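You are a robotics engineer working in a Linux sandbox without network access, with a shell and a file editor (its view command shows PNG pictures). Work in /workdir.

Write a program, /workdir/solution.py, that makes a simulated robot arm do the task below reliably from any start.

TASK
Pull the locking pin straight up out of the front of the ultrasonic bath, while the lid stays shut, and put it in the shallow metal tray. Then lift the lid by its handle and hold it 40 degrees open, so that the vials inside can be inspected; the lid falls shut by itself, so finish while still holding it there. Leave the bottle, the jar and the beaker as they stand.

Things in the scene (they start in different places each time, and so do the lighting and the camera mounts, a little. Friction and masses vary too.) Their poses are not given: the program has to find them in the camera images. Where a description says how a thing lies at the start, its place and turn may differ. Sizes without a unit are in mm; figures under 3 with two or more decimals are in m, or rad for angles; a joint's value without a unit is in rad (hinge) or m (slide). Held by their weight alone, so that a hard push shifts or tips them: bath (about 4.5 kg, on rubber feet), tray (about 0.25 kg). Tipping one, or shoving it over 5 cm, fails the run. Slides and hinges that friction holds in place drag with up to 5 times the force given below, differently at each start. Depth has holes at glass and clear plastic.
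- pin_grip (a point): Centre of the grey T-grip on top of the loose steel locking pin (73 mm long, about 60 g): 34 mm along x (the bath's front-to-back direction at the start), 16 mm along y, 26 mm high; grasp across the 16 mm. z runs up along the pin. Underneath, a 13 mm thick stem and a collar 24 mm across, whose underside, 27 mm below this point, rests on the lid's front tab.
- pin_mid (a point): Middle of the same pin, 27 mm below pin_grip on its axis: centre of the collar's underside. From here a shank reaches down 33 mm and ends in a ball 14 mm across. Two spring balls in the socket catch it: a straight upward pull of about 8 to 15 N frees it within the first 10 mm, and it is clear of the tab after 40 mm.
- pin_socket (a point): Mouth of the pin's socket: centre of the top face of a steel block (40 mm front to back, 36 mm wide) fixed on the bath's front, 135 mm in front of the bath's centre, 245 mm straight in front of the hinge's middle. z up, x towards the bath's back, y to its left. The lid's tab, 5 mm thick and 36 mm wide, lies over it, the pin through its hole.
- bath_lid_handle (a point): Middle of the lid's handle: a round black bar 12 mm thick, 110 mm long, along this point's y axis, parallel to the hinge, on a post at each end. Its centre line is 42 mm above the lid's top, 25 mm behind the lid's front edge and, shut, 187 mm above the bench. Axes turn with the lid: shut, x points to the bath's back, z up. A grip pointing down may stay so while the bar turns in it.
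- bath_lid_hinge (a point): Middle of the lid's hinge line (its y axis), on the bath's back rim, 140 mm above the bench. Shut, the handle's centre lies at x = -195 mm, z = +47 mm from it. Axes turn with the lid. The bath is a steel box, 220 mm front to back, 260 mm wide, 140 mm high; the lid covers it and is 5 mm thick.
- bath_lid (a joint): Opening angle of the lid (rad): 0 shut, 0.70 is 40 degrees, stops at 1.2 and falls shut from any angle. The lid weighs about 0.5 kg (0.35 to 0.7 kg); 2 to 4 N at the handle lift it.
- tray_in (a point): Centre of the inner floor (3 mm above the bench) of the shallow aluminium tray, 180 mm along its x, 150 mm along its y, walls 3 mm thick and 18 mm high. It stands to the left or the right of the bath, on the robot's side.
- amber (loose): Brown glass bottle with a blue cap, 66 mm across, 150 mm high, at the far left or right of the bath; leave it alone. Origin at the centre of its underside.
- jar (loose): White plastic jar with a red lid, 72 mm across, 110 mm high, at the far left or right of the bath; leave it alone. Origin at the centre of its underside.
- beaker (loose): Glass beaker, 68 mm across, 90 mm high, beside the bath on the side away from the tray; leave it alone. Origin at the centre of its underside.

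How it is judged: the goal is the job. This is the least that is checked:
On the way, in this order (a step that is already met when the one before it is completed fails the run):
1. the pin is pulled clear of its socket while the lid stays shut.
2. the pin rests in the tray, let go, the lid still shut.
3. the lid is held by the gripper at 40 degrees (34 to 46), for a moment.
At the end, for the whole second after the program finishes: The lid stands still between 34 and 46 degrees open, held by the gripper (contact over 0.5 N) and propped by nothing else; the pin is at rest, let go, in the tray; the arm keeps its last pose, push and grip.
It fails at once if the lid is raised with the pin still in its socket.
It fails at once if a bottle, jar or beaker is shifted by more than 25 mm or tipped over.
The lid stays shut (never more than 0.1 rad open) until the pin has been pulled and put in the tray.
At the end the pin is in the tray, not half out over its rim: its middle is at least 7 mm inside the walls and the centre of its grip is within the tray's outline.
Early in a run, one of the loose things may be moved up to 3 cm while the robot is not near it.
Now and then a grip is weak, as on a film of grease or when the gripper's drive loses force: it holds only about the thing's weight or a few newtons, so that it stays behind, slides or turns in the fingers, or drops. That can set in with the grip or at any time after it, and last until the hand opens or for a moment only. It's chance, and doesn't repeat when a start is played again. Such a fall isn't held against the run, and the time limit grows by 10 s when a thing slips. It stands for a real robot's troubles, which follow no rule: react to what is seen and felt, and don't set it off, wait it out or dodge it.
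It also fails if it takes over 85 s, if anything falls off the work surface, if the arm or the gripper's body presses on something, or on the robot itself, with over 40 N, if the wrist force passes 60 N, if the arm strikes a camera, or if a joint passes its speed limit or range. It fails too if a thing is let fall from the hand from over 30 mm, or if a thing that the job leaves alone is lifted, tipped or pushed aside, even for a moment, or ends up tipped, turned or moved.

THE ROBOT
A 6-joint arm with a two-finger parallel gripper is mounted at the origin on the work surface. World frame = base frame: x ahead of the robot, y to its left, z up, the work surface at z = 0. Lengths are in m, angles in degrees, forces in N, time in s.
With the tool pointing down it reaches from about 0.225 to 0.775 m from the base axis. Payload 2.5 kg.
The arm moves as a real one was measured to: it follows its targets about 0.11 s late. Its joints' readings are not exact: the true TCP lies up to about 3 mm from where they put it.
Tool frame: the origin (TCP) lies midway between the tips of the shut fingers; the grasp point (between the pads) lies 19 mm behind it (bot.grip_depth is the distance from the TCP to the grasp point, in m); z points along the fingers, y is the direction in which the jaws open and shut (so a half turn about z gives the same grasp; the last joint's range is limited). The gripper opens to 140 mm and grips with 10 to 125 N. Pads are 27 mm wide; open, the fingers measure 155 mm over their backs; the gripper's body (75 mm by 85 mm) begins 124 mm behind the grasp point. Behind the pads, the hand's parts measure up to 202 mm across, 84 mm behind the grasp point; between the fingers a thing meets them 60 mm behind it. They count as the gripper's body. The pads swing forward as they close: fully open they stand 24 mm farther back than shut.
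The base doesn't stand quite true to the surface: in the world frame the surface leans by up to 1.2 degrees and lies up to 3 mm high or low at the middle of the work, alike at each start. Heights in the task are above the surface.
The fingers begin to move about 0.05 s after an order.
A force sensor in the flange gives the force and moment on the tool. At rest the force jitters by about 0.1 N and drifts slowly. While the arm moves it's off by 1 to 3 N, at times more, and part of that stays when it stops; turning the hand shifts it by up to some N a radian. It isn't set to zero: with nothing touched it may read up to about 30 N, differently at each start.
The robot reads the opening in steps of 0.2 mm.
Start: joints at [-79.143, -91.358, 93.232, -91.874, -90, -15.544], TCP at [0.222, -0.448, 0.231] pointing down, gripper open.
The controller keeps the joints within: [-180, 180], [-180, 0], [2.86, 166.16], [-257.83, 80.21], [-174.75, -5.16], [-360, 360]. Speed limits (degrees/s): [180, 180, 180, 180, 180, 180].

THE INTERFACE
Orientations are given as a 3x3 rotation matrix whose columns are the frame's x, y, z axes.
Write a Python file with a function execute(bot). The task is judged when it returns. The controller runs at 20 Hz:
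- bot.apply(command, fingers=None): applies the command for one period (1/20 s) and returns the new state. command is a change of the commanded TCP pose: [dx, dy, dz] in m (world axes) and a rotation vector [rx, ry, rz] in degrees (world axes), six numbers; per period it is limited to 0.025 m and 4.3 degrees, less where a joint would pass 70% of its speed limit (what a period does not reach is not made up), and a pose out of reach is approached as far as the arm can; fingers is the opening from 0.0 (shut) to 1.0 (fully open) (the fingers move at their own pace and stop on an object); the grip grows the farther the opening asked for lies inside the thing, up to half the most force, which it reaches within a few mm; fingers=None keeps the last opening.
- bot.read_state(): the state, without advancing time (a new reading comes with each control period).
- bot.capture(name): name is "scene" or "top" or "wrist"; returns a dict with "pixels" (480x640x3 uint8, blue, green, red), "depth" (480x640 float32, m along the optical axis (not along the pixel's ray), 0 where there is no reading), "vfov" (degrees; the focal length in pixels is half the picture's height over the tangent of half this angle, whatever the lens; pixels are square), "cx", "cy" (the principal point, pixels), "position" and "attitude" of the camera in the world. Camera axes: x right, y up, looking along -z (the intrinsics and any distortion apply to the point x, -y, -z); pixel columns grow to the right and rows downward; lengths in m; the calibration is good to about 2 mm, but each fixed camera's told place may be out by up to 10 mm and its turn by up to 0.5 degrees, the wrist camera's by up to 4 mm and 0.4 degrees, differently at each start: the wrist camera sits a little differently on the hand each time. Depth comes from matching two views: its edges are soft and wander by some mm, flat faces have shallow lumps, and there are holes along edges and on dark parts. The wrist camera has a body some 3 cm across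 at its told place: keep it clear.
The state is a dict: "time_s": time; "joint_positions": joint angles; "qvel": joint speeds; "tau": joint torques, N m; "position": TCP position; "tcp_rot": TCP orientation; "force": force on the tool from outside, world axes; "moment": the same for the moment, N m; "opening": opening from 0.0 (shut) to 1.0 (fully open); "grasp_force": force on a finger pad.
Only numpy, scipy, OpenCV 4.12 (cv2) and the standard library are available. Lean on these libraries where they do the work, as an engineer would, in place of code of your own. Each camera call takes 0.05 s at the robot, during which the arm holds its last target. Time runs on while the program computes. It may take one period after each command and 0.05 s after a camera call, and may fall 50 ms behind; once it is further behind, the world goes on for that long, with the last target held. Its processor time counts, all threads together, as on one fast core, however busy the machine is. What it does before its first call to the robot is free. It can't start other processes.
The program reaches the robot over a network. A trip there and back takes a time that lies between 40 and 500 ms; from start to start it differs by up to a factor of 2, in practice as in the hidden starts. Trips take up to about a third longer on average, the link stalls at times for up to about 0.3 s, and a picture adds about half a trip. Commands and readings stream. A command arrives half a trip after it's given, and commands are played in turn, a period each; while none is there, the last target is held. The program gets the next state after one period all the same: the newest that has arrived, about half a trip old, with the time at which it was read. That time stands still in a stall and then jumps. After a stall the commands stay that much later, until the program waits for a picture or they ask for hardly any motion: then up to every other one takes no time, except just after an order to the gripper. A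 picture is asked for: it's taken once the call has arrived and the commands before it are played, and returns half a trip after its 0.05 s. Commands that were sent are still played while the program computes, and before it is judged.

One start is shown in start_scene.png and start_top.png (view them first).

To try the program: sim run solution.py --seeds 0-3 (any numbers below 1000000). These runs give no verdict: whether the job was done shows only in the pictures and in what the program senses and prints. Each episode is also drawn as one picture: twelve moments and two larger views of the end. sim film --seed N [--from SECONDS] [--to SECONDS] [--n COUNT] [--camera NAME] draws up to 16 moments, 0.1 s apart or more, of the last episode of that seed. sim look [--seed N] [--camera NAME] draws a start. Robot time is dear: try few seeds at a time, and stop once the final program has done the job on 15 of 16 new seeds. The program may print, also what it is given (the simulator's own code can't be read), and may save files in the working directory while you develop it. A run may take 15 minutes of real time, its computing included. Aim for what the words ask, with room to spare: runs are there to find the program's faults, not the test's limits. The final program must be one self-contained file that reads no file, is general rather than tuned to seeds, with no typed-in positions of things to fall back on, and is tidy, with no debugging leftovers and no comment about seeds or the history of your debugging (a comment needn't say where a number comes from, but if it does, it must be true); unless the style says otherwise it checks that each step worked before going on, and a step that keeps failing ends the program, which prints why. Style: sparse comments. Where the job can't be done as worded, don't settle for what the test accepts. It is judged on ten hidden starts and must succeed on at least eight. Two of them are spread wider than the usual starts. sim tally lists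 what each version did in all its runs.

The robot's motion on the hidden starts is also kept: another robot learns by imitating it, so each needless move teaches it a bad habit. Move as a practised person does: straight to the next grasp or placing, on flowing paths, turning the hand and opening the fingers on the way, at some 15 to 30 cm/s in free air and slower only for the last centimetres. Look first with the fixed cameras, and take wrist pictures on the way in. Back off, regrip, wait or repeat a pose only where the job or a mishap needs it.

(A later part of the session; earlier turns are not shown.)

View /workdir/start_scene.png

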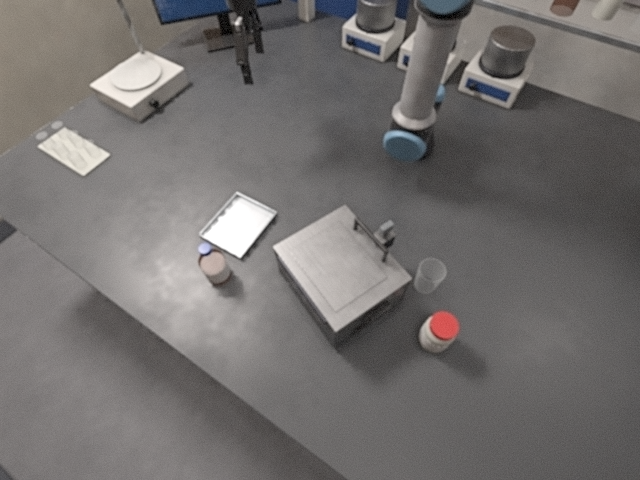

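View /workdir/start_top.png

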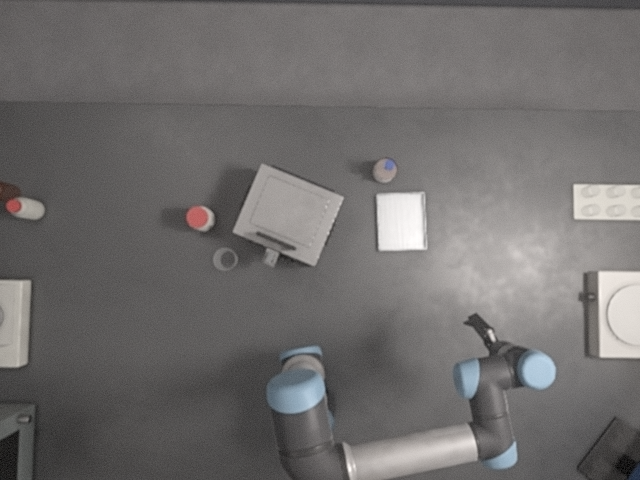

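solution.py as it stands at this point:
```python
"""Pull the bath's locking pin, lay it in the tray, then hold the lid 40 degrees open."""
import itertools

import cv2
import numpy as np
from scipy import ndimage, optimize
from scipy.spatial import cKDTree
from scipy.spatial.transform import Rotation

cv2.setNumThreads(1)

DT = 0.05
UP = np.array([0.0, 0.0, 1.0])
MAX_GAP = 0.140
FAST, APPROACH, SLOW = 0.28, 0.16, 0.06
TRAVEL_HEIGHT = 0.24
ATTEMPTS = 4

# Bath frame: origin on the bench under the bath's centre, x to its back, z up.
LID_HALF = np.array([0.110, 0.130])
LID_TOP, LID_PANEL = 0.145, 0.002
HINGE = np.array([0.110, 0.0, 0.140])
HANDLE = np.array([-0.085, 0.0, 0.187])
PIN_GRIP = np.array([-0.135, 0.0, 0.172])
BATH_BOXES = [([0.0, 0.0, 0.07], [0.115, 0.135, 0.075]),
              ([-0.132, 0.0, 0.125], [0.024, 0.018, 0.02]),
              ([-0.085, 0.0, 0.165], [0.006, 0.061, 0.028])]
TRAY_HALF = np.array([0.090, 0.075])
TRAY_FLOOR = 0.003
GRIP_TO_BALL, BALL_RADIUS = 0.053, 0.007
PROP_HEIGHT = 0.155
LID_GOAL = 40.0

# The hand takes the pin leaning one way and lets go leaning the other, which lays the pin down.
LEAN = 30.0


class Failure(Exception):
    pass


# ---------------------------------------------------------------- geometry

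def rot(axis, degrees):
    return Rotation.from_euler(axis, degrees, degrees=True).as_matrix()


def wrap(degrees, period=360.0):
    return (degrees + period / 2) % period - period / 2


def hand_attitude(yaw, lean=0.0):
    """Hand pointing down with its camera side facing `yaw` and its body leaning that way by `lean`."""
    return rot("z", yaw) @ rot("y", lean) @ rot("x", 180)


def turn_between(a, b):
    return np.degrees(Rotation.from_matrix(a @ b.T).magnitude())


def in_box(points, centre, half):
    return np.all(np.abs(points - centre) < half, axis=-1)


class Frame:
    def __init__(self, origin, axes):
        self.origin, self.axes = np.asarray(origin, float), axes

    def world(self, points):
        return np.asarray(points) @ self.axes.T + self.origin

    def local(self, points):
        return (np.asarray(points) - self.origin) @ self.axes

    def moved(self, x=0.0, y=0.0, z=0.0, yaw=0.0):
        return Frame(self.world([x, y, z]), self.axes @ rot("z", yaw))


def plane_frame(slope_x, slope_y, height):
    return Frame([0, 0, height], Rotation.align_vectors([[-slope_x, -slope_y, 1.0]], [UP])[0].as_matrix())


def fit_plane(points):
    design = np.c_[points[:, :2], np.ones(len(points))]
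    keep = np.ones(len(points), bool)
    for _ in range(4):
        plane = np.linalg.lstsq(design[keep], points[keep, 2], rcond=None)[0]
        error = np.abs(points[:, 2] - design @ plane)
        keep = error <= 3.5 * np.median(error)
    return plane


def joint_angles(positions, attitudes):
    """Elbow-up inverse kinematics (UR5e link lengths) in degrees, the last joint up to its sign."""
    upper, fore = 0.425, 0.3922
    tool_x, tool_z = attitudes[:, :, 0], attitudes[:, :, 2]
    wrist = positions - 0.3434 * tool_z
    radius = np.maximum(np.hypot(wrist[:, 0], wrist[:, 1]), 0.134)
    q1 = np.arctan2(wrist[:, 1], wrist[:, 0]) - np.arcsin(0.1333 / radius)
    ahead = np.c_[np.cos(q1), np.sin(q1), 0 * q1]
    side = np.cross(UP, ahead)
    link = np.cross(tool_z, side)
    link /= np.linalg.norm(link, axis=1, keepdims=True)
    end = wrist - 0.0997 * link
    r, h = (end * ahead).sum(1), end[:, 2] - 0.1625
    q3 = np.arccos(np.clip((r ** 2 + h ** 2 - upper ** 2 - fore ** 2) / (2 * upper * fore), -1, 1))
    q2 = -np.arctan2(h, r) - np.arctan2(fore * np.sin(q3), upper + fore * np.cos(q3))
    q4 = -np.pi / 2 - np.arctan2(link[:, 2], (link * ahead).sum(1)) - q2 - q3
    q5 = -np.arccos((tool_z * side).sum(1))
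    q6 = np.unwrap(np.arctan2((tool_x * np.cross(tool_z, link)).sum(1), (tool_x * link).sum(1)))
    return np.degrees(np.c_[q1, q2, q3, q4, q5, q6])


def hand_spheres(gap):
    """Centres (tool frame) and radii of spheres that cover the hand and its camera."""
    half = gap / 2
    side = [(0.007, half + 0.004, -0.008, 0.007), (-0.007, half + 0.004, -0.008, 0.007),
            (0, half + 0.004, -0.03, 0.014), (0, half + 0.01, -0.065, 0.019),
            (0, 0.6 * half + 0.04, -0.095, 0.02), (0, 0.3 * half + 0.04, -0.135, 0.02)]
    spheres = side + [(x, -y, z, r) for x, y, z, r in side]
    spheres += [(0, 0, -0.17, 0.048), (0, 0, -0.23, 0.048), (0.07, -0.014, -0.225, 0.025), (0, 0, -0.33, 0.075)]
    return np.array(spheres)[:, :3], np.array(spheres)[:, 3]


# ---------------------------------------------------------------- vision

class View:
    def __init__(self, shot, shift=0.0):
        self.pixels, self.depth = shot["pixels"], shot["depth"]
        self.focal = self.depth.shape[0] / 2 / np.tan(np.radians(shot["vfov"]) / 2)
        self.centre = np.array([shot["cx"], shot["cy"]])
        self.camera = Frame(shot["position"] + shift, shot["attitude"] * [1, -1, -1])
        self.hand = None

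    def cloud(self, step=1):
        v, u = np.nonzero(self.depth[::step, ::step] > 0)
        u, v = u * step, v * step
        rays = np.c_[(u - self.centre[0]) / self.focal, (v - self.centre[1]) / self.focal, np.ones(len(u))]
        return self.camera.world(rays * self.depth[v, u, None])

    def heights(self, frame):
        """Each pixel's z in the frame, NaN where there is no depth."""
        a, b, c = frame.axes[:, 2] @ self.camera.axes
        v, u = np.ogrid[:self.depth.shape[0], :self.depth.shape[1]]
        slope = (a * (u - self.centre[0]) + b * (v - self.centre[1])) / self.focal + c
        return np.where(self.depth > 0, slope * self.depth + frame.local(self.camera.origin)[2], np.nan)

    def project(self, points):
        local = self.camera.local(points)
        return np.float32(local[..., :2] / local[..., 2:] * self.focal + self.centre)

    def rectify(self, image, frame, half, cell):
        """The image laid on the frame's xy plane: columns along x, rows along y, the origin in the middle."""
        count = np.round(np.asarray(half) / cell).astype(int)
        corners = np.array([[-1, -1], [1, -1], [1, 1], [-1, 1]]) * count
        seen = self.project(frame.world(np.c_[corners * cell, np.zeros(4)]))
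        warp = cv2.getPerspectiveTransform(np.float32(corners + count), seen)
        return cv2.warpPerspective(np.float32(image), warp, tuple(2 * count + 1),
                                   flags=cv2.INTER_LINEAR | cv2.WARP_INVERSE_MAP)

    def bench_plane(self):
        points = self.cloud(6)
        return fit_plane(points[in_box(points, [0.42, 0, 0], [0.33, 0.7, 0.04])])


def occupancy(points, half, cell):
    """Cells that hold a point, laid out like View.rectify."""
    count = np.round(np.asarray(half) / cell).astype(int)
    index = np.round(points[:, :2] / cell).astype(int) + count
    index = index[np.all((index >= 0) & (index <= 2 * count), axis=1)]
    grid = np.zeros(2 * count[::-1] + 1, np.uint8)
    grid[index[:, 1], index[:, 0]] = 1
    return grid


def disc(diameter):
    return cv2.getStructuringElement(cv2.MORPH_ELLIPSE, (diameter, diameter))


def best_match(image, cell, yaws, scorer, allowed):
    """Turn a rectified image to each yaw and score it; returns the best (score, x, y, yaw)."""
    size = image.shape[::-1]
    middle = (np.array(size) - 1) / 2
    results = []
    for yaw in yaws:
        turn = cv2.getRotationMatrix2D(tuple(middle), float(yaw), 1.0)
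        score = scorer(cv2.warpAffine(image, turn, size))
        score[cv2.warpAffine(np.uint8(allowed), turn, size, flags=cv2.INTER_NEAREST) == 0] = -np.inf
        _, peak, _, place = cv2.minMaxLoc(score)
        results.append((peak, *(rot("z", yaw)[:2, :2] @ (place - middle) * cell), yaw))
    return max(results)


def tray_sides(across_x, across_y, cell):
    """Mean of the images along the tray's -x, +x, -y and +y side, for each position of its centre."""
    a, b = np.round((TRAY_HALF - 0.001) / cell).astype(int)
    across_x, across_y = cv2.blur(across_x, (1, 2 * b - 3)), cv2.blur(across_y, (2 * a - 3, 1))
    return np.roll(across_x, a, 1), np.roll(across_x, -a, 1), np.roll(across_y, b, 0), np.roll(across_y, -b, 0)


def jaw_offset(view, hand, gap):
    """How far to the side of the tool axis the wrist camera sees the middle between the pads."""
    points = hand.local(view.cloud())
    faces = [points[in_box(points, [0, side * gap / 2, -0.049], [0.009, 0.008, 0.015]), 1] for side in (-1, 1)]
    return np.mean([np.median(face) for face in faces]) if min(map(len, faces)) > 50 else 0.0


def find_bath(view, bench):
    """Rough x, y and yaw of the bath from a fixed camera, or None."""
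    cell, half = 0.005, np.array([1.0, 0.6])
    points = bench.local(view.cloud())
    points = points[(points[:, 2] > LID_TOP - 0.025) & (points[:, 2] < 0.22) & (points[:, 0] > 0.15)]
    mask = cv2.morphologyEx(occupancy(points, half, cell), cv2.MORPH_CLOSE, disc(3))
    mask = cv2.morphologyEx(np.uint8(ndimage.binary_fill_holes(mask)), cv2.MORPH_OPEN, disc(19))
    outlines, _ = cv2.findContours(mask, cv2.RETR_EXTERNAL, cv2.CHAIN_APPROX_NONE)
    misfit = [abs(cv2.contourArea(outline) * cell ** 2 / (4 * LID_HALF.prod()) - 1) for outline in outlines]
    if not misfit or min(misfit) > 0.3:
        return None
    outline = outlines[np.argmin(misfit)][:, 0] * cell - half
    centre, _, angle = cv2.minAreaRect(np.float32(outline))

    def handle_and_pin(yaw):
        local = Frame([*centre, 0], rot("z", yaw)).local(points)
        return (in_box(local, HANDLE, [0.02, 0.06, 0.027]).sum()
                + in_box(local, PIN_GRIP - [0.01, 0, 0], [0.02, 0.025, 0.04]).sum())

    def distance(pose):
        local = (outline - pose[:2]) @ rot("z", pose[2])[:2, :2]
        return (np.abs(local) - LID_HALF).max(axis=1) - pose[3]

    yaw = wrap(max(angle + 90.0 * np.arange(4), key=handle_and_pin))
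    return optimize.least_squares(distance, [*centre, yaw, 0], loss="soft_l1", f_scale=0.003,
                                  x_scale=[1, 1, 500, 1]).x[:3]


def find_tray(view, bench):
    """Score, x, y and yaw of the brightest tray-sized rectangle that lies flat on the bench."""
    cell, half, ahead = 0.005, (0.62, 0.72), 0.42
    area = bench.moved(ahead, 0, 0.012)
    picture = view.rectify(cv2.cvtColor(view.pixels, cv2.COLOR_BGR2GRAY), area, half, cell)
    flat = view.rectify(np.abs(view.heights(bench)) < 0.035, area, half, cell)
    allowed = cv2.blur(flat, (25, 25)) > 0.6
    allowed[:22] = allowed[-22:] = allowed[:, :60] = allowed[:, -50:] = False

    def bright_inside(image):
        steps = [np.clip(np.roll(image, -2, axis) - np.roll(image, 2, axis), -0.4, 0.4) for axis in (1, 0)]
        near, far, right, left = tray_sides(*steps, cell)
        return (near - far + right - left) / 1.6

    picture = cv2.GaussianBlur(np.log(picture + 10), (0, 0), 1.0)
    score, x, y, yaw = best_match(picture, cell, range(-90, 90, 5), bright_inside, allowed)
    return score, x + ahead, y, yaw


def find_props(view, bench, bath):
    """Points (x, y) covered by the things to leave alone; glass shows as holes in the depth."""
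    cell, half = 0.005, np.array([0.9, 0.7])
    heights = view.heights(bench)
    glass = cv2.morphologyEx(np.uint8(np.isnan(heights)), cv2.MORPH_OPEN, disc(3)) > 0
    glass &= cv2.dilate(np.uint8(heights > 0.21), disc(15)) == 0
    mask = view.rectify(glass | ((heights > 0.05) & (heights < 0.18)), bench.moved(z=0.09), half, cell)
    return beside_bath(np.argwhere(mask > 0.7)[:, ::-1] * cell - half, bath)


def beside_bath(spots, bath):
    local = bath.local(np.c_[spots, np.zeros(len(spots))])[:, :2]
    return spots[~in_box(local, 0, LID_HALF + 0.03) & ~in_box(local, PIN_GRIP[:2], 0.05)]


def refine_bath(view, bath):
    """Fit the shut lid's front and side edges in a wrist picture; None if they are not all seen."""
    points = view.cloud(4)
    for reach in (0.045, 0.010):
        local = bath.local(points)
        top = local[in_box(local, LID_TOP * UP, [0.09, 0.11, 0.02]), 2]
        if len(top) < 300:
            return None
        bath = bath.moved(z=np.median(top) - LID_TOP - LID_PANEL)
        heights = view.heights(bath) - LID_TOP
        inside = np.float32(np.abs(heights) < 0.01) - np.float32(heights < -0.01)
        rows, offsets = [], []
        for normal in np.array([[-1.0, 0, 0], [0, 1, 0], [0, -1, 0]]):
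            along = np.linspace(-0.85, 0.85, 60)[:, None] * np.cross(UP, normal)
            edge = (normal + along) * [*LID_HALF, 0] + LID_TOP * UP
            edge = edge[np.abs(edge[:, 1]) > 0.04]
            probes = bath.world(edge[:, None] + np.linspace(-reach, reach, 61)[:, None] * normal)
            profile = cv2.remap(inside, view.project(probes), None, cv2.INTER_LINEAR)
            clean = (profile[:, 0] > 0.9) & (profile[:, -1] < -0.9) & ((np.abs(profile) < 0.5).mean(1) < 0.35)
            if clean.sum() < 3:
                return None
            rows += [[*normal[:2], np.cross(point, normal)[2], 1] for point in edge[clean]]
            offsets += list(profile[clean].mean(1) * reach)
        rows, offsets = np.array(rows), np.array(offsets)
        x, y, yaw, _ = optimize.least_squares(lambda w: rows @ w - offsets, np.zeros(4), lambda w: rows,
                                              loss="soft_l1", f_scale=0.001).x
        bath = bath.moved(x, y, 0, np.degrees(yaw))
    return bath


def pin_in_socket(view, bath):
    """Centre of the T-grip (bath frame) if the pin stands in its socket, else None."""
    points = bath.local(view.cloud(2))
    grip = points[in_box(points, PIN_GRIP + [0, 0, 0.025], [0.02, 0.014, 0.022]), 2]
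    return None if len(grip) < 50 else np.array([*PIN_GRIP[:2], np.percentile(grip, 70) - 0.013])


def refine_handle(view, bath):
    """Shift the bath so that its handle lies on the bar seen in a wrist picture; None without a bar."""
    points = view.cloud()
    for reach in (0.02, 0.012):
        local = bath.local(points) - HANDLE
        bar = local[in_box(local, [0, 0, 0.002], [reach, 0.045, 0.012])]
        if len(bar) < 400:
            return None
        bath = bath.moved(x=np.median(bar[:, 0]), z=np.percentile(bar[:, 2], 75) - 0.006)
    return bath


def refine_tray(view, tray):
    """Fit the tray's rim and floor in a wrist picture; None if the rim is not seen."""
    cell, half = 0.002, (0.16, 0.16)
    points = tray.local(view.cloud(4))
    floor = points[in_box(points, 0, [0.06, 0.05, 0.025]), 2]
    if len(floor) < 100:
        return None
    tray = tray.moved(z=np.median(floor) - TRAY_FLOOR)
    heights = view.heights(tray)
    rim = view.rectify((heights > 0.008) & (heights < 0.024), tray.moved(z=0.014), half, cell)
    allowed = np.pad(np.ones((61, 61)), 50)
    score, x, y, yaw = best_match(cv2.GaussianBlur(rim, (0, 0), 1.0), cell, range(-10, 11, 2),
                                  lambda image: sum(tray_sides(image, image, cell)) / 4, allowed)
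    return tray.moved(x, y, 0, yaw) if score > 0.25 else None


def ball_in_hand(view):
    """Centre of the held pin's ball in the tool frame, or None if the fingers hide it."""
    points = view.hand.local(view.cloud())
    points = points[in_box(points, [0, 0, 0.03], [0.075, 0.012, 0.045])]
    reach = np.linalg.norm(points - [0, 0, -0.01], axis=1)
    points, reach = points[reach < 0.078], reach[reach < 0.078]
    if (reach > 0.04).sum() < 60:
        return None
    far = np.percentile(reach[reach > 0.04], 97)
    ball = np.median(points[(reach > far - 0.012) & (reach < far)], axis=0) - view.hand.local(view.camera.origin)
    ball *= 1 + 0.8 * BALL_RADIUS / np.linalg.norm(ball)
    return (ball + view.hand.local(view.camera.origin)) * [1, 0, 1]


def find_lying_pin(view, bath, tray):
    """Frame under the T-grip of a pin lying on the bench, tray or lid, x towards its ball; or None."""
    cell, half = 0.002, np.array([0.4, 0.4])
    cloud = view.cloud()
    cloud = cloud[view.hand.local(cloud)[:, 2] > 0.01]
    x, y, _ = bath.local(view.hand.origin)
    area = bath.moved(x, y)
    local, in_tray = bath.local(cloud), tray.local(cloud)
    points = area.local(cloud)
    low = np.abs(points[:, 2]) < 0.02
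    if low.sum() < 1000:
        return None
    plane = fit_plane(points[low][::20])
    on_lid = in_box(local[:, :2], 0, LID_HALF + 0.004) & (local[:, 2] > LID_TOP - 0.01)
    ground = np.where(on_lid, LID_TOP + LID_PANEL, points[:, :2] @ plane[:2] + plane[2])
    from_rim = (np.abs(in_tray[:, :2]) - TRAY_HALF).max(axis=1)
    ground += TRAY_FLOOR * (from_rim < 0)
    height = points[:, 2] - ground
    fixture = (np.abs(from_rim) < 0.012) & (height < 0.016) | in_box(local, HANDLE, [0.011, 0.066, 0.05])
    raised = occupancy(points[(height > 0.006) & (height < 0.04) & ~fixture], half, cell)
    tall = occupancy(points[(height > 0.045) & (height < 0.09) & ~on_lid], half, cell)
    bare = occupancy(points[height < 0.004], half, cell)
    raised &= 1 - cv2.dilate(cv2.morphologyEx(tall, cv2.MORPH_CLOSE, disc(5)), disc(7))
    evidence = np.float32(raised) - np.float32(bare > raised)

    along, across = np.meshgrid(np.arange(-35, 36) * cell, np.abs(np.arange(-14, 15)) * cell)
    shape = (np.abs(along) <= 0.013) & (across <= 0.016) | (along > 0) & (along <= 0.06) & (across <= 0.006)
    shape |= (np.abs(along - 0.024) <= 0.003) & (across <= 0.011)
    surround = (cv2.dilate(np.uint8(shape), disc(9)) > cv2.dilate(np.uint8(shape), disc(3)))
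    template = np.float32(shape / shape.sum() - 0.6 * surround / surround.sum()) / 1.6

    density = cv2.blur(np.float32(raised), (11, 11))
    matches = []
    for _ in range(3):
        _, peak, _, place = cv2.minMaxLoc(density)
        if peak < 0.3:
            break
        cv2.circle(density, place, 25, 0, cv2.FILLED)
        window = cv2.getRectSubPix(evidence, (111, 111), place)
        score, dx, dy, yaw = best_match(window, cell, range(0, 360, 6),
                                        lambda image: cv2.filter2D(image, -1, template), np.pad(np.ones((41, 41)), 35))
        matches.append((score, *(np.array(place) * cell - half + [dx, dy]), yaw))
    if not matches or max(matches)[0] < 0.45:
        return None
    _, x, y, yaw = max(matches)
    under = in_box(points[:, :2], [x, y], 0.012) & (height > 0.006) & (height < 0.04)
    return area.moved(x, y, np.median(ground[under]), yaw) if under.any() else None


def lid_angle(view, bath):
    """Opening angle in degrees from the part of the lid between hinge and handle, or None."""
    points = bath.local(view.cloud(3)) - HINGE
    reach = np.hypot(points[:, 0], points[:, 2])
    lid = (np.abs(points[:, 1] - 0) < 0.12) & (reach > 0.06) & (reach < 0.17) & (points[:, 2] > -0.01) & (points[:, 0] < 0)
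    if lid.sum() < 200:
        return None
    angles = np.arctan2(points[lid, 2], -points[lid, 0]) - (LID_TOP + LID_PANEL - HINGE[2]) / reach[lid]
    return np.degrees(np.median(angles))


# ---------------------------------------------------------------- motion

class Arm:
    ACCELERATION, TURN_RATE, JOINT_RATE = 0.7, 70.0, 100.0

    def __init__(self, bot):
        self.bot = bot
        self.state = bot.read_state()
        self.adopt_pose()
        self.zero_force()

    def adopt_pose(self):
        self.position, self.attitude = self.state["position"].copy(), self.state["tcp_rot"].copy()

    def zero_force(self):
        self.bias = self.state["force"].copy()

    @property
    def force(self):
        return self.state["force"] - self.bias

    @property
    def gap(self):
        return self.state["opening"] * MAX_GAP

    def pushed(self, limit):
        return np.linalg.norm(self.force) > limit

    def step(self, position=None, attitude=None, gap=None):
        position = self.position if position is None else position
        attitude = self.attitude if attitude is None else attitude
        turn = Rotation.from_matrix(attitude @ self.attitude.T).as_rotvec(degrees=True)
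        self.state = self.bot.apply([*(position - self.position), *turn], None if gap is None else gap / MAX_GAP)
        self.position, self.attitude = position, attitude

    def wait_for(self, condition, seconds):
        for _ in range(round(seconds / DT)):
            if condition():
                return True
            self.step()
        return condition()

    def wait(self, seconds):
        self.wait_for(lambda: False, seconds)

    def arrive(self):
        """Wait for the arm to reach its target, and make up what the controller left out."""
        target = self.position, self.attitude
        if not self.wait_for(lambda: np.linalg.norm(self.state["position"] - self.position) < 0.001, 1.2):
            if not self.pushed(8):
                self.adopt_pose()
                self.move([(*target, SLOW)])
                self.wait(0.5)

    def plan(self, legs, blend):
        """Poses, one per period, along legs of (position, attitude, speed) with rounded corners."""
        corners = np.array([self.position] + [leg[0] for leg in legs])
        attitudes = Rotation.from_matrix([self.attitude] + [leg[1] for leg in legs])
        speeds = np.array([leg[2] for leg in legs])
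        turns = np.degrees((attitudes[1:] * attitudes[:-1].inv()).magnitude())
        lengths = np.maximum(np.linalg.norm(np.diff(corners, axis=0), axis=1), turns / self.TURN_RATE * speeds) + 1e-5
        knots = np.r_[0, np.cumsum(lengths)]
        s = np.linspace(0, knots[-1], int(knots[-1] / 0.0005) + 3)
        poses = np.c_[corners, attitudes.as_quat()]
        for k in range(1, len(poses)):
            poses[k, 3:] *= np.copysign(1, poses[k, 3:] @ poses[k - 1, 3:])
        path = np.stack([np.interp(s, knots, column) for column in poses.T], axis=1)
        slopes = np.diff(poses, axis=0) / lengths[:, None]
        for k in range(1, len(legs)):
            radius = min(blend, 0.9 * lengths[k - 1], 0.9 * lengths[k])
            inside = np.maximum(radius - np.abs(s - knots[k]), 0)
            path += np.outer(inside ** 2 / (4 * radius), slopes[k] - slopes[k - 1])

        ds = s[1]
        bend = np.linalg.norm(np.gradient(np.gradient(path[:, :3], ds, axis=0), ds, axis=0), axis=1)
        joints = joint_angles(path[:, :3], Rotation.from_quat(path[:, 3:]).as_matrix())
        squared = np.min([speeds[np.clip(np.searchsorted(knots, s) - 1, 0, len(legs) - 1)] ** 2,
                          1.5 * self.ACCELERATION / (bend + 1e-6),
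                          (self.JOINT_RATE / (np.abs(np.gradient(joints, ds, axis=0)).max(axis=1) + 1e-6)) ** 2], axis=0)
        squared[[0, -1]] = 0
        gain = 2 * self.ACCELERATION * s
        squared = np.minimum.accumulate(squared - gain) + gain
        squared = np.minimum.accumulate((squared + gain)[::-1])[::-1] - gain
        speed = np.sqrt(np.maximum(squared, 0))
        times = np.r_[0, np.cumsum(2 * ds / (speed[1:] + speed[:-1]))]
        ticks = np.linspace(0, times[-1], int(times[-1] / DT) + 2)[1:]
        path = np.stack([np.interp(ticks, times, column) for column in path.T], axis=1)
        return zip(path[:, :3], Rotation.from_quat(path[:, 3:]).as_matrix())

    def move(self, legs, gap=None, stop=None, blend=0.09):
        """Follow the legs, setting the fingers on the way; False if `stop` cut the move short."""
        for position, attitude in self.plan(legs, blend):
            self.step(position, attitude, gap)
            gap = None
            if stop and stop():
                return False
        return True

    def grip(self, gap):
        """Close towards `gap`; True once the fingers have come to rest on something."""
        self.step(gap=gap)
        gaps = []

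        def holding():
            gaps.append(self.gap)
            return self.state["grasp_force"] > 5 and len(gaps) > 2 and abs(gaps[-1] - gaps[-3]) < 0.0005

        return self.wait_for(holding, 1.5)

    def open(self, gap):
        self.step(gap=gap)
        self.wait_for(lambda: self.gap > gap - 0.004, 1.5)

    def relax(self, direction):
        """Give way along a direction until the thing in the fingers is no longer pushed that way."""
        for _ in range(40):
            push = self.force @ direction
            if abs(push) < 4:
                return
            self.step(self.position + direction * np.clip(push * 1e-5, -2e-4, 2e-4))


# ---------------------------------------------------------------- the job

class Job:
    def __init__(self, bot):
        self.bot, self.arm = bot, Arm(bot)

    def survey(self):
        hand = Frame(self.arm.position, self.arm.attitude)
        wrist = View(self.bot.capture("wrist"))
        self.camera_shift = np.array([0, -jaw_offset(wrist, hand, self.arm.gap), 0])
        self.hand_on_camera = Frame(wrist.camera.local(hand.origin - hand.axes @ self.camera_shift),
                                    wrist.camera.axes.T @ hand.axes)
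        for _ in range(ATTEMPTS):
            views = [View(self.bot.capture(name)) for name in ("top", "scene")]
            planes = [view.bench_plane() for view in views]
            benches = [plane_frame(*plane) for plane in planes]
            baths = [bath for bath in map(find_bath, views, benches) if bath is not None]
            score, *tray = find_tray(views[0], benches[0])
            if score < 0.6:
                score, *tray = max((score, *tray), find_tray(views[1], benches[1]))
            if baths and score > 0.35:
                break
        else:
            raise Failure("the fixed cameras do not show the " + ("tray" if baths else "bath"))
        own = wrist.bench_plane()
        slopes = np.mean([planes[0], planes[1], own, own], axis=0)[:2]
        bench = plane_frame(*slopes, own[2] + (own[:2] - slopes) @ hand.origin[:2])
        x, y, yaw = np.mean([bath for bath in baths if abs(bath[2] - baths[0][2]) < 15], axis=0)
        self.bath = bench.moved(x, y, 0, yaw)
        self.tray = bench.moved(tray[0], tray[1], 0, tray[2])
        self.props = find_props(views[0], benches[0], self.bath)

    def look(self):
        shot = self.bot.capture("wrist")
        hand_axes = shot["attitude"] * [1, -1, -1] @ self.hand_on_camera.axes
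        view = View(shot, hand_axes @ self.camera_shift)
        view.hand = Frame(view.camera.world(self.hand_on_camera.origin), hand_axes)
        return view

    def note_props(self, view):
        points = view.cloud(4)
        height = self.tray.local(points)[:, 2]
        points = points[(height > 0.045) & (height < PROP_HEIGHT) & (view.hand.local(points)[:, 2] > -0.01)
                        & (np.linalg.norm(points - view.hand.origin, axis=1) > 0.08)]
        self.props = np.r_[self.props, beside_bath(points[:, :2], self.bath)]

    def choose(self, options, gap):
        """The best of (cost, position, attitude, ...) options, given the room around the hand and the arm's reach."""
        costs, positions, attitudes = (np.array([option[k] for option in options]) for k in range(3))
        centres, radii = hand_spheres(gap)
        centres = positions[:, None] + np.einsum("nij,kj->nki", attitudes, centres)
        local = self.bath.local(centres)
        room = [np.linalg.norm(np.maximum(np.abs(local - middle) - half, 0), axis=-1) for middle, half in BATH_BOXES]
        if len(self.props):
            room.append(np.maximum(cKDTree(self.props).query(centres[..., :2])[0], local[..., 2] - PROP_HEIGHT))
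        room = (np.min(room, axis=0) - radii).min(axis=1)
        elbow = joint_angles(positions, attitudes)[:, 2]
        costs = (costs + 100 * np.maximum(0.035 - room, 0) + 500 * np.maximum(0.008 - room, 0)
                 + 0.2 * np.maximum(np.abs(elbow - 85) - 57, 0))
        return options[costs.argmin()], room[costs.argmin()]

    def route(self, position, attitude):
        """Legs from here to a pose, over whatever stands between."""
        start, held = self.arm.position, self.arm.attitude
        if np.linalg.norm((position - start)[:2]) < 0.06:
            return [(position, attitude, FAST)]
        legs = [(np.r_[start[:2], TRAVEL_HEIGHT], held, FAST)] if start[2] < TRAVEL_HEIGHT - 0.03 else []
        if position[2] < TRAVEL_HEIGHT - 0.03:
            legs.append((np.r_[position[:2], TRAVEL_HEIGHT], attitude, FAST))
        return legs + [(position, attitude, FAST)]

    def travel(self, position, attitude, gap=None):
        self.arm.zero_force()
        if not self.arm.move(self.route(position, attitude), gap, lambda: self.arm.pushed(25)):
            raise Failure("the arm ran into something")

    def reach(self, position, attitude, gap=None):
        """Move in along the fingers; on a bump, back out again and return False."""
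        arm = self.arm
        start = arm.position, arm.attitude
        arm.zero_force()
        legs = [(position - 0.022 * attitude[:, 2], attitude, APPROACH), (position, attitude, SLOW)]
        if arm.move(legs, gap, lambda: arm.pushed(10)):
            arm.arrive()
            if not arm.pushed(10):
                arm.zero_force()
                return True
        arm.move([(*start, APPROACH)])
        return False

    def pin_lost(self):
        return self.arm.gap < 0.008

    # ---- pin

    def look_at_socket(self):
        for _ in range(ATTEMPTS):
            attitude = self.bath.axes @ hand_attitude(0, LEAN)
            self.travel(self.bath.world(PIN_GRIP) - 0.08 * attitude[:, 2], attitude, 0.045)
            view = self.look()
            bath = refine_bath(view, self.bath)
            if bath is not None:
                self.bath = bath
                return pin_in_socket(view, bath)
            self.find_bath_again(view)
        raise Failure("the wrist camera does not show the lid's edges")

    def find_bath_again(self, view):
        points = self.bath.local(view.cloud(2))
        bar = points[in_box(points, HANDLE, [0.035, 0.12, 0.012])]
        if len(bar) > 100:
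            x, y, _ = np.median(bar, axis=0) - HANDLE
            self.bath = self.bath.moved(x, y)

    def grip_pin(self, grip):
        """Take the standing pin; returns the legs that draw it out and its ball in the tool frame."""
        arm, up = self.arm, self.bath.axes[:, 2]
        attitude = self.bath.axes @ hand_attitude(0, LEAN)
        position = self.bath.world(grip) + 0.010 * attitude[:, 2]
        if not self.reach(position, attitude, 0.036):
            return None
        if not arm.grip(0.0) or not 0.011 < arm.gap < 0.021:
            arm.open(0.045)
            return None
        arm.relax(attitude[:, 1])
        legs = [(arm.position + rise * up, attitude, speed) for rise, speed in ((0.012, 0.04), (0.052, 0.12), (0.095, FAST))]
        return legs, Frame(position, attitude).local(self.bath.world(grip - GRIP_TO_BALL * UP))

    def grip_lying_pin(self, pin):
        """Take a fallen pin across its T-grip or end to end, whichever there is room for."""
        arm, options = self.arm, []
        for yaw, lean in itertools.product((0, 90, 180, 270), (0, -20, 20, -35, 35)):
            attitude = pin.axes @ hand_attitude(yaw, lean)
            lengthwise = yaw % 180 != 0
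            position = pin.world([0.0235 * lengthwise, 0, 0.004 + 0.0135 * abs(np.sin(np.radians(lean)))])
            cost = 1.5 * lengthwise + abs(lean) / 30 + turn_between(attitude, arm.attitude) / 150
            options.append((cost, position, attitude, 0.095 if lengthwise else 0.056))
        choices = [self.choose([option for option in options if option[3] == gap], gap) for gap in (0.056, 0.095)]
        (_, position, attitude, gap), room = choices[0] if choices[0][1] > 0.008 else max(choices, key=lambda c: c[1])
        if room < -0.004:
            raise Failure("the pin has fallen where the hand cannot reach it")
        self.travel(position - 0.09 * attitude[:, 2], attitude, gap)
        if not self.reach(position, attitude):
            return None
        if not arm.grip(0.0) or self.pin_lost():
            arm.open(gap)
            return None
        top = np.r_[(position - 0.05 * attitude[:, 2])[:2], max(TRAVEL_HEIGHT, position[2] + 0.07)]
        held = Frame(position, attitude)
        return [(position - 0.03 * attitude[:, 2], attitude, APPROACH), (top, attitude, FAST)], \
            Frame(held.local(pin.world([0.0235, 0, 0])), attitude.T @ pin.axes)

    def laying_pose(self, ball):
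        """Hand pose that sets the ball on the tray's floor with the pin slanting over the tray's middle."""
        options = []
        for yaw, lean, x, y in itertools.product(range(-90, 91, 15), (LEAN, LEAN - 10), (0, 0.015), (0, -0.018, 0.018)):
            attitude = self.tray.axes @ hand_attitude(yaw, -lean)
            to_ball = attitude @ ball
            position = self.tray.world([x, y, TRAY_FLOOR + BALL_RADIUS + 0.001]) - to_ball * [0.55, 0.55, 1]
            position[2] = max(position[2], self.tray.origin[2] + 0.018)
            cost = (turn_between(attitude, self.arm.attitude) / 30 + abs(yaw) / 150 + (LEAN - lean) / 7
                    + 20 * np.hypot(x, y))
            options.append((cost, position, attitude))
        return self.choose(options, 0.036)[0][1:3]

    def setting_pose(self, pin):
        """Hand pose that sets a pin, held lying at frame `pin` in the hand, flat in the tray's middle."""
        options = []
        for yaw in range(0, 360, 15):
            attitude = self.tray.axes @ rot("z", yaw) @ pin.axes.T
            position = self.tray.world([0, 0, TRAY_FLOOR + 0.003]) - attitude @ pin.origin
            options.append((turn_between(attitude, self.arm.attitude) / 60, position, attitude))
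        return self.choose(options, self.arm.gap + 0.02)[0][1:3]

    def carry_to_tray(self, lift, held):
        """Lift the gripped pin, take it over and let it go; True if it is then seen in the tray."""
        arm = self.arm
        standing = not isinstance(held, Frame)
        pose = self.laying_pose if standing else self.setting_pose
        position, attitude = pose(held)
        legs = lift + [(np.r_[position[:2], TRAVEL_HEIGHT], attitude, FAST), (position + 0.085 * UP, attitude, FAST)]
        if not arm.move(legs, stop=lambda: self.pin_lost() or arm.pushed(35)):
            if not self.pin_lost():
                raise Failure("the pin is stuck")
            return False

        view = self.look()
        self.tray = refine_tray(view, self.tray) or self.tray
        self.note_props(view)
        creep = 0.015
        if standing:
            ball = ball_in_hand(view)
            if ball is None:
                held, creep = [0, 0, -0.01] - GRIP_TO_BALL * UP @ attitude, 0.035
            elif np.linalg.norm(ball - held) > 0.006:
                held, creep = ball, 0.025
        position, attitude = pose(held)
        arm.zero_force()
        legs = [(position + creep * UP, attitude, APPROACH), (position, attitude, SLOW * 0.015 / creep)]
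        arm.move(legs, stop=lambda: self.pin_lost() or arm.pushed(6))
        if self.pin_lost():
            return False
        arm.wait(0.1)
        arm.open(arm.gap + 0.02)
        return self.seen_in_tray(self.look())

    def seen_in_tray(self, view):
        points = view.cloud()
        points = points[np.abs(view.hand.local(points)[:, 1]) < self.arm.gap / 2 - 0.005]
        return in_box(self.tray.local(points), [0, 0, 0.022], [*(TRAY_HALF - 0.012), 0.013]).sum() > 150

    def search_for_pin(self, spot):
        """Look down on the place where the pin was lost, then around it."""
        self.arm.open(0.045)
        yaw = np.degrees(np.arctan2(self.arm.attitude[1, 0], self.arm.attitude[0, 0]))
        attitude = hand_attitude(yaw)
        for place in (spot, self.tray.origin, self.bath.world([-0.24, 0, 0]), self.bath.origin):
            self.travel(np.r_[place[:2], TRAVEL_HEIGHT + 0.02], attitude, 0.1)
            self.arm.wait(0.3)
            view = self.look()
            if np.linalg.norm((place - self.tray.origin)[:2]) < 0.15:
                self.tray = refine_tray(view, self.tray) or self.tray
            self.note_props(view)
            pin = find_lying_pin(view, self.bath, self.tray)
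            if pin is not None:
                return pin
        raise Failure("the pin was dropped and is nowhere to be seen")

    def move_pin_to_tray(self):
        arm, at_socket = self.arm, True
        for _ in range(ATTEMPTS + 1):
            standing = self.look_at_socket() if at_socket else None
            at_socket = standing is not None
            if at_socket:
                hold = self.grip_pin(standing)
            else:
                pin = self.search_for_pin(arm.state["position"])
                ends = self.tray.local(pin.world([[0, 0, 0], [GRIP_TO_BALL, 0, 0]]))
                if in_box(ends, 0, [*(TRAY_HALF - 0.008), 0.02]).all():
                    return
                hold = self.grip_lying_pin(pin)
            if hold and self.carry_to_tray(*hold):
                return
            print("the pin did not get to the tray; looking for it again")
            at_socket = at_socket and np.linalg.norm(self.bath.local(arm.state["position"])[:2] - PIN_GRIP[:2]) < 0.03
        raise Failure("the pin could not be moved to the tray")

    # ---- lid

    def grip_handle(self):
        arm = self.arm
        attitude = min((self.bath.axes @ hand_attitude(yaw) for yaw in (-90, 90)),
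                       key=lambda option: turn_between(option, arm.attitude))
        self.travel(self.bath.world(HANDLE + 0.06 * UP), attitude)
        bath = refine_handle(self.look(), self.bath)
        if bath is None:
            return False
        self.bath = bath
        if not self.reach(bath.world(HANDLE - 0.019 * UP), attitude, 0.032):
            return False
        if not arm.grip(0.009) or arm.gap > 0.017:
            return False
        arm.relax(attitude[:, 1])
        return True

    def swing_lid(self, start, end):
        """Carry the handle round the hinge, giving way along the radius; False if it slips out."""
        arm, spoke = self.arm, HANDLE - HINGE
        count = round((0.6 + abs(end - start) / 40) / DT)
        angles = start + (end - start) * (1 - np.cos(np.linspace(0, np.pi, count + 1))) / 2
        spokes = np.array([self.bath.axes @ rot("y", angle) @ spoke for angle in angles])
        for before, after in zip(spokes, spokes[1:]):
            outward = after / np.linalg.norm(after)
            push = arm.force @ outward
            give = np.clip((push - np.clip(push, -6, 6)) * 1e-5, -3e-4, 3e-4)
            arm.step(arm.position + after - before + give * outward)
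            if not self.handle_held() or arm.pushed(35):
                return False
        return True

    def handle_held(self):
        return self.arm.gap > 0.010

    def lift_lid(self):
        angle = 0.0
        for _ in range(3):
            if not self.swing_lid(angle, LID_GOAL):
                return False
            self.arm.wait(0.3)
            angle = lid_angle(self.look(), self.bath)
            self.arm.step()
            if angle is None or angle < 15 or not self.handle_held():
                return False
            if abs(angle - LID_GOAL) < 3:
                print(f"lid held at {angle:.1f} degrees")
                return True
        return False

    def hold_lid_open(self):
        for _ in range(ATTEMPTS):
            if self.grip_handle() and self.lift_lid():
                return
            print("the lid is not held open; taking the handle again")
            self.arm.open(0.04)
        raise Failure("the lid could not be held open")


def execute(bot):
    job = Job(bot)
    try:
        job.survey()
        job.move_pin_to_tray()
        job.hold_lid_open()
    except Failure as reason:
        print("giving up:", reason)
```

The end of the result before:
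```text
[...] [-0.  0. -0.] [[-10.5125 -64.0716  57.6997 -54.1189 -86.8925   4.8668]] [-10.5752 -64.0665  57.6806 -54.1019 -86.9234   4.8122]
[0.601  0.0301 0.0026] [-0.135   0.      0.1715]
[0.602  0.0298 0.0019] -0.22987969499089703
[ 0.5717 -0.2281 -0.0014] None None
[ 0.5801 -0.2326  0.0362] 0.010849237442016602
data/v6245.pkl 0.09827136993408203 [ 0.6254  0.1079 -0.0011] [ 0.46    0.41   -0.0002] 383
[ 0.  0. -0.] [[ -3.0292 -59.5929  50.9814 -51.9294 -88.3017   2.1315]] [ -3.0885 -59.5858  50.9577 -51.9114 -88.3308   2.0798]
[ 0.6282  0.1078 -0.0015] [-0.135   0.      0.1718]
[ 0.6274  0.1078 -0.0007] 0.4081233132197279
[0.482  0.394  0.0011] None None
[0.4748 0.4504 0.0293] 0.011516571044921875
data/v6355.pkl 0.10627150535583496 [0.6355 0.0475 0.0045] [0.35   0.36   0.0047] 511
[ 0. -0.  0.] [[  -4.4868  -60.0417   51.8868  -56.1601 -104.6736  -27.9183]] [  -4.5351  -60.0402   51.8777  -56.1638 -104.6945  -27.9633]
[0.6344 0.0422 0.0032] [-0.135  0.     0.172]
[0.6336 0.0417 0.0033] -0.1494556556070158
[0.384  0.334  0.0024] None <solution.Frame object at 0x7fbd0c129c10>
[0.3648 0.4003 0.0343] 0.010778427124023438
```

```bash
cd /workdir; cat > t4.py <<'E'
exec(open('t3.py').read().split('for f in')[0])
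ims=[]
def rect(im,v,fr,h,z,c):
    cv2.polylines(im,[np.int32(v.project(fr.world(np.array([[1,1,0],[1,-1,0],[-1,-1,0],[-1,1,0]])*[*h,0]+z*UP)))],True,c)
for f in sorted(glob.glob('data/v*')):
    d=pickle.load(open(f,'rb'));b=B(d);j=Job(b);j.survey();b.w='trayv2';v=j.look();im=v.pixels.copy()
    rect(im,v,j.tray,TRAY_HALF,.018,(0,0,255));t=refine_tray(v,j.tray);rect(im,v,t,TRAY_HALF,.018,(0,255,0))
    p=find_lying_pin(v,j.bath,t)
    if p: rect(im,v,p,(.013,.017),.01,(255,0,0));print(p.origin)
    tv=View(d['top']);i2=tv.pixels.copy();rect(i2,tv,j.tray,TRAY_HALF,.018,(0,0,255))
    for u in tv.project(np.c_[j.props,np.full(len(j.props),.09)]):cv2.circle(i2,tuple(np.int32(u)),0,(0,255,255))
    ims.append(np.hstack([im,i2]))
cv2.imwrite('m.png',np.vstack(ims))
E
python3 t4.py
```

View /workdir/m.png

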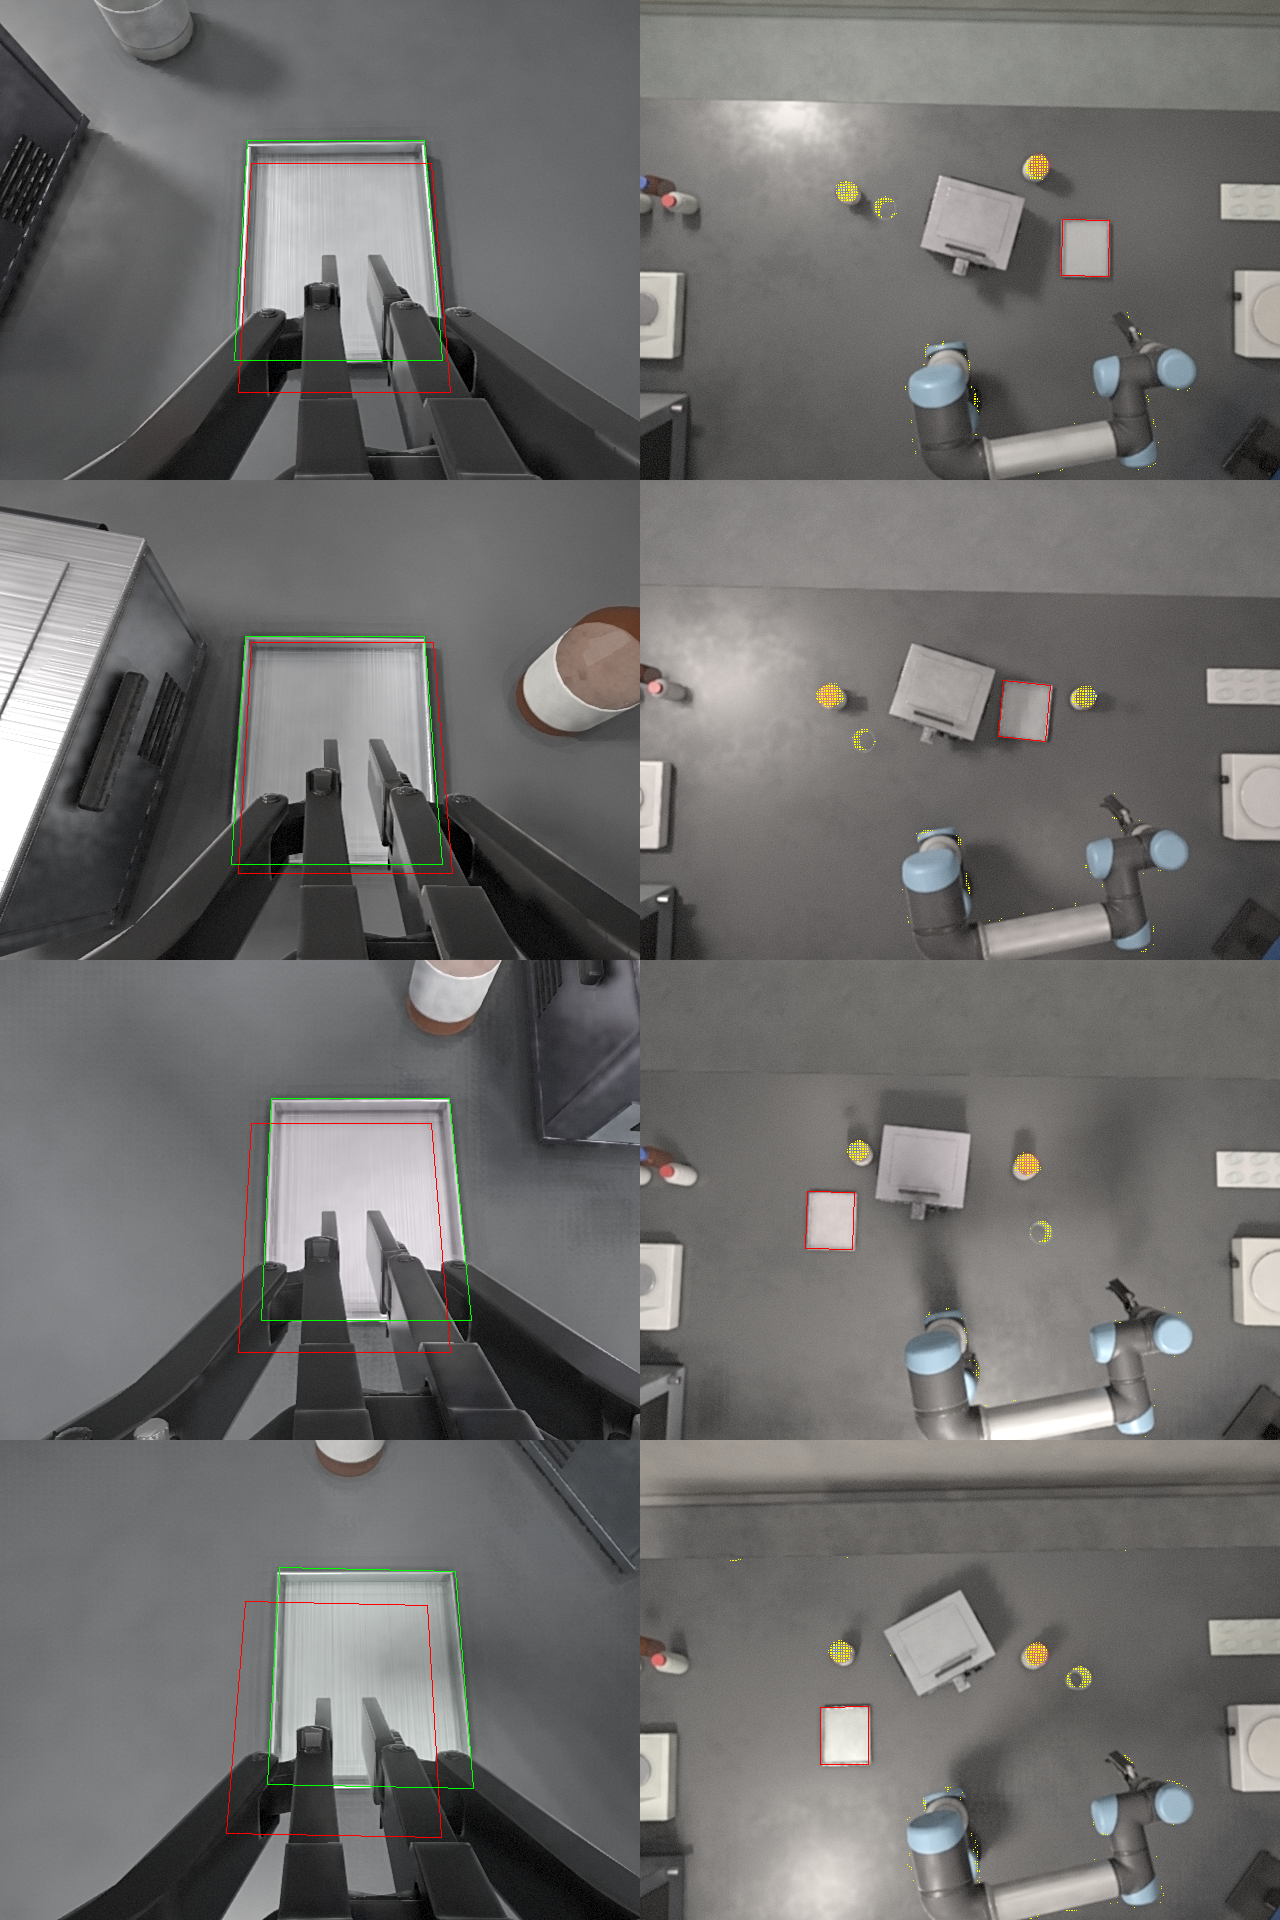

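```bash
cd /workdir; cat > t5.py <<'E'
exec(open('t3.py').read().split('for f in')[0])
for f in sorted(glob.glob('data/v*')):
    d=pickle.load(open(f,'rb'))
    for n in('top','top2','scene','scene2'):
        v=View(d[n]);b=plane_frame(*v.bench_plane());print(n,np.array(find_tray(v,b)),find_bath(v,b))
    print()
E
python3 t5.py
```

```text
top [ 0.9957  0.49   -0.405   0.    ] [  0.5588  -0.0427 -13.6385]
top2 [ 0.9354  0.51   -0.415   0.    ] [  0.5574  -0.044  -14.928 ]
scene [ 0.9696  0.49   -0.4     0.    ] [  0.5593  -0.0323 -11.7834]
scene2 [ 0.9648  0.51   -0.405   0.    ] [  0.5616  -0.0335 -11.1513]

top [ 0.9955  0.5652 -0.2335 -5.    ] [  0.6109   0.0313 -16.2245]
top2 [ 0.8397  0.5814 -0.2199 -5.    ] [  0.6118   0.0318 -14.0802]
scene [  0.7135   0.5518  -0.2314 -10.    ] [  0.602    0.0363 -14.5979]
scene2 [  0.7747   0.5634  -0.2233 -10.    ] [  0.6016   0.0361 -14.7489]

top [0.9954 0.46   0.41   0.    ] [ 0.6265  0.1103 -5.9803]
top2 [0.9573 0.48   0.395  0.    ] [ 0.6266  0.1126 -4.7465]
scene [0.8513 0.46   0.4    0.    ] [ 0.6243  0.1056 -4.5481]
scene2 [0.9693 0.47   0.39   0.    ] [ 0.6255  0.1035 -5.0184]

top [0.9635 0.35   0.36   0.    ] [ 0.629   0.0565 27.7961]
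top2 [0.9235 0.375  0.345  0.    ] [ 0.6283  0.0564 27.0951]
scene [0.6962 0.37   0.34   0.    ] [ 0.6421  0.0386 25.6201]
scene2 [0.6874 0.39   0.33   0.    ] [ 0.6409  0.0399 26.698 ]
```

```bash
cd /workdir; python3 - <<'E'
s=open('solution.py').read()
s=s.replace("for reach in (0.045, 0.010):","for reach in (0.075, 0.03, 0.012):")
a=s.index("            probes = bath.world(edge");b=s.index("        rows, offsets = np.array(rows)")
s=s[:a]+'''            steps = np.linspace(-reach, reach, 101)
            probes = bath.world(edge[:, None] + steps[:, None] * normal)
            total = cv2.remap(inside, view.project(probes), None, cv2.INTER_LINEAR).cumsum(axis=1)
            peak = total.max(axis=1)
            plateau = total > peak[:, None] - 0.5
            clean = (peak > 4) & (peak - total[:, -1] > 4) & (plateau.mean(axis=1) * reach < 0.004)
            if clean.sum() < 3:
                return None
            rows += [[*normal[:2], np.cross(point, normal)[2], 1] for point in edge[clean]]
            offsets += list((plateau @ steps / plateau.sum(axis=1))[clean] + reach / 100)
'''+s[b:]
a=s.index("    def look_at_socket");b=s.index("    def grip_pin")
s=s[:a]+'''    def look_at_socket(self):
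        for distance in (0.08, 0.13, 0.18):
            attitude = self.bath.axes @ hand_attitude(0, LEAN)
            self.travel(self.bath.world(PIN_GRIP) - distance * attitude[:, 2], attitude, 0.045)
            view = self.look()
            bath = refine_bath(view, self.bath)
            if bath is not None:
                self.bath = bath
                return pin_in_socket(view, bath)
        raise Failure("the wrist camera does not show the lid's edges")

'''+s[b:]
s=s.replace("cell, half = 0.002, (0.16, 0.16)","cell, half = 0.002, (0.17, 0.17)").replace("np.pad(np.ones((61, 61)), 50)","np.pad(np.ones((71, 71)), 50)")
open('solution.py','w').write(s)
E
cat > t6.py <<'E'
exec(open('t3.py').read().split('for f in')[0])
r=np.random.default_rng(0)
for f in sorted(glob.glob('data/v*')):
    d=pickle.load(open(f,'rb'));b=B(d);j=Job(b);j.survey();b.w='pin';v=j.look();t=time.time();ref=refine_bath(v,j.bath);print(time.time()-t,ref.origin)
    o=[]
    for i in range(25):
        q=refine_bath(v,ref.moved(*r.uniform(-.045,.045,2),r.uniform(-.008,.008),r.uniform(-6,6)))
        o.append(ref.local(q.world(PIN_GRIP))-PIN_GRIP if q else [np.nan]*3)
    print(np.isnan(o).any(1).sum(),np.nanmax(np.abs(o),0)*1e3)
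E
python3 t6.py; cat solution.py wrap.py > dev.py; sim run dev.py --seeds 1-2
```

```text
0.016177654266357422 [ 0.5578 -0.0312  0.0007]
0 [0.1603 0.1345 0.0026]
0.017127037048339844 [0.6007 0.0301 0.0025]
0 [0.1644 0.082  0.0008]
0.015230178833007812 [ 0.6291  0.1079 -0.0015]
0 [0.1233 0.1246 0.0073]
0.020442962646484375 [0.6341 0.0421 0.0031]
0 [0.0999 0.1105 0.0031]
seed 1: ran (18.72 s, 0.06 s of it while the program computed)
  peaks (forces smoothed over 0.04 s; joint_speed as a share of its limit): {'wrist_N': 23.5, 'joint_speed': 0.55}
  printed:
     3.02 refine_bath (array([0.635, 0.043, 0.003]), np.float64(27.7)) cpu 0.02
     3.02 pin_in_socket [-0.135  0.     0.172] cpu 0.00
     4.88 grip_pin True gap 13.1 gf 62 F [0.6 1.  3.8]
     4.88 choose (array([0.327, 0.36 , 0.033]), np.float64(0.138)) gap 13.1 gf 62 F [0.6 1.  3.8]
     8.03 refine_tray (array([0.384, 0.334, 0.002]), np.float64(-0.0)) cpu 0.00
     8.03 ball_in_hand [ 0.033 -0.     0.051] cpu 0.02
     8.03 choose (array([0.399, 0.286, 0.04 ]), np.float64(0.035)) gap 11.6 gf 67 F [-3.8 -2.4  5.6]
    10.89 seen_in_tray True gap 30.4 gf 0 F [-3.5  1.3  1.7]
    13.40 refine_handle (array([0.634, 0.042, 0.003]), np.float64(27.7)) cpu 0.04
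    15.16 grip_handle True gap 10.1 gf 29 F [-0.6  0.7  2. ]
    16.75 swing_lid True gap 10.1 gf 29 F [-18.   -4.1  14.5]
    17.04 lid_angle 38.83650397845285 cpu 0.00
    lid held at 38.8 degrees
    saved 39509
seed 2: ran (17.06 s, 0.07 s of it while the program computed)
  peaks (forces smoothed over 0.04 s; joint_speed as a share of its limit): {'wrist_N': 24.09, 'joint_speed': 0.37}
  printed:
     3.13 refine_bath (array([0.601, 0.03 , 0.003]), np.float64(-16.6)) cpu 0.02
     3.13 pin_in_socket [-0.135  0.     0.172] cpu 0.00
     4.91 grip_pin True gap 13.1 gf 62 F [1.  0.4 3.9]
     4.91 choose (array([ 0.543, -0.232,  0.029]), np.float64(0.072)) gap 13.1 gf 62 F [1.  0.4 3.9]
     7.66 refine_tray (array([ 0.572, -0.226, -0.001]), np.float64(-5.0)) cpu 0.01
     7.66 ball_in_hand [ 0.024 -0.     0.055] cpu 0.02
     7.66 choose (array([ 0.55 , -0.206,  0.053]), np.float64(0.004)) gap 13.1 gf 62 F [-0.3  0.3 -0.6]
     9.39 seen_in_tray True gap 32.9 gf 0 F [-0.4 -0.   1.8]
    11.81 refine_handle (array([0.602, 0.03 , 0.002]), np.float64(-16.6)) cpu 0.05
    13.56 grip_handle True gap 10.1 gf 30 F [ 1.8 -0.3  1. ]
    15.16 swing_lid True gap 10.1 gf 29 F [-17.6   1.9  13.6]
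    15.47 lid_angle 39.18907480012668 cpu 0.00
    lid held at 39.2 degrees
    saved 40976
seed 1 drawn, picture: /workdir/pics/film_12_1.png
seed 2 drawn, picture: /workdir/pics/film_12_2.png
2 run
```

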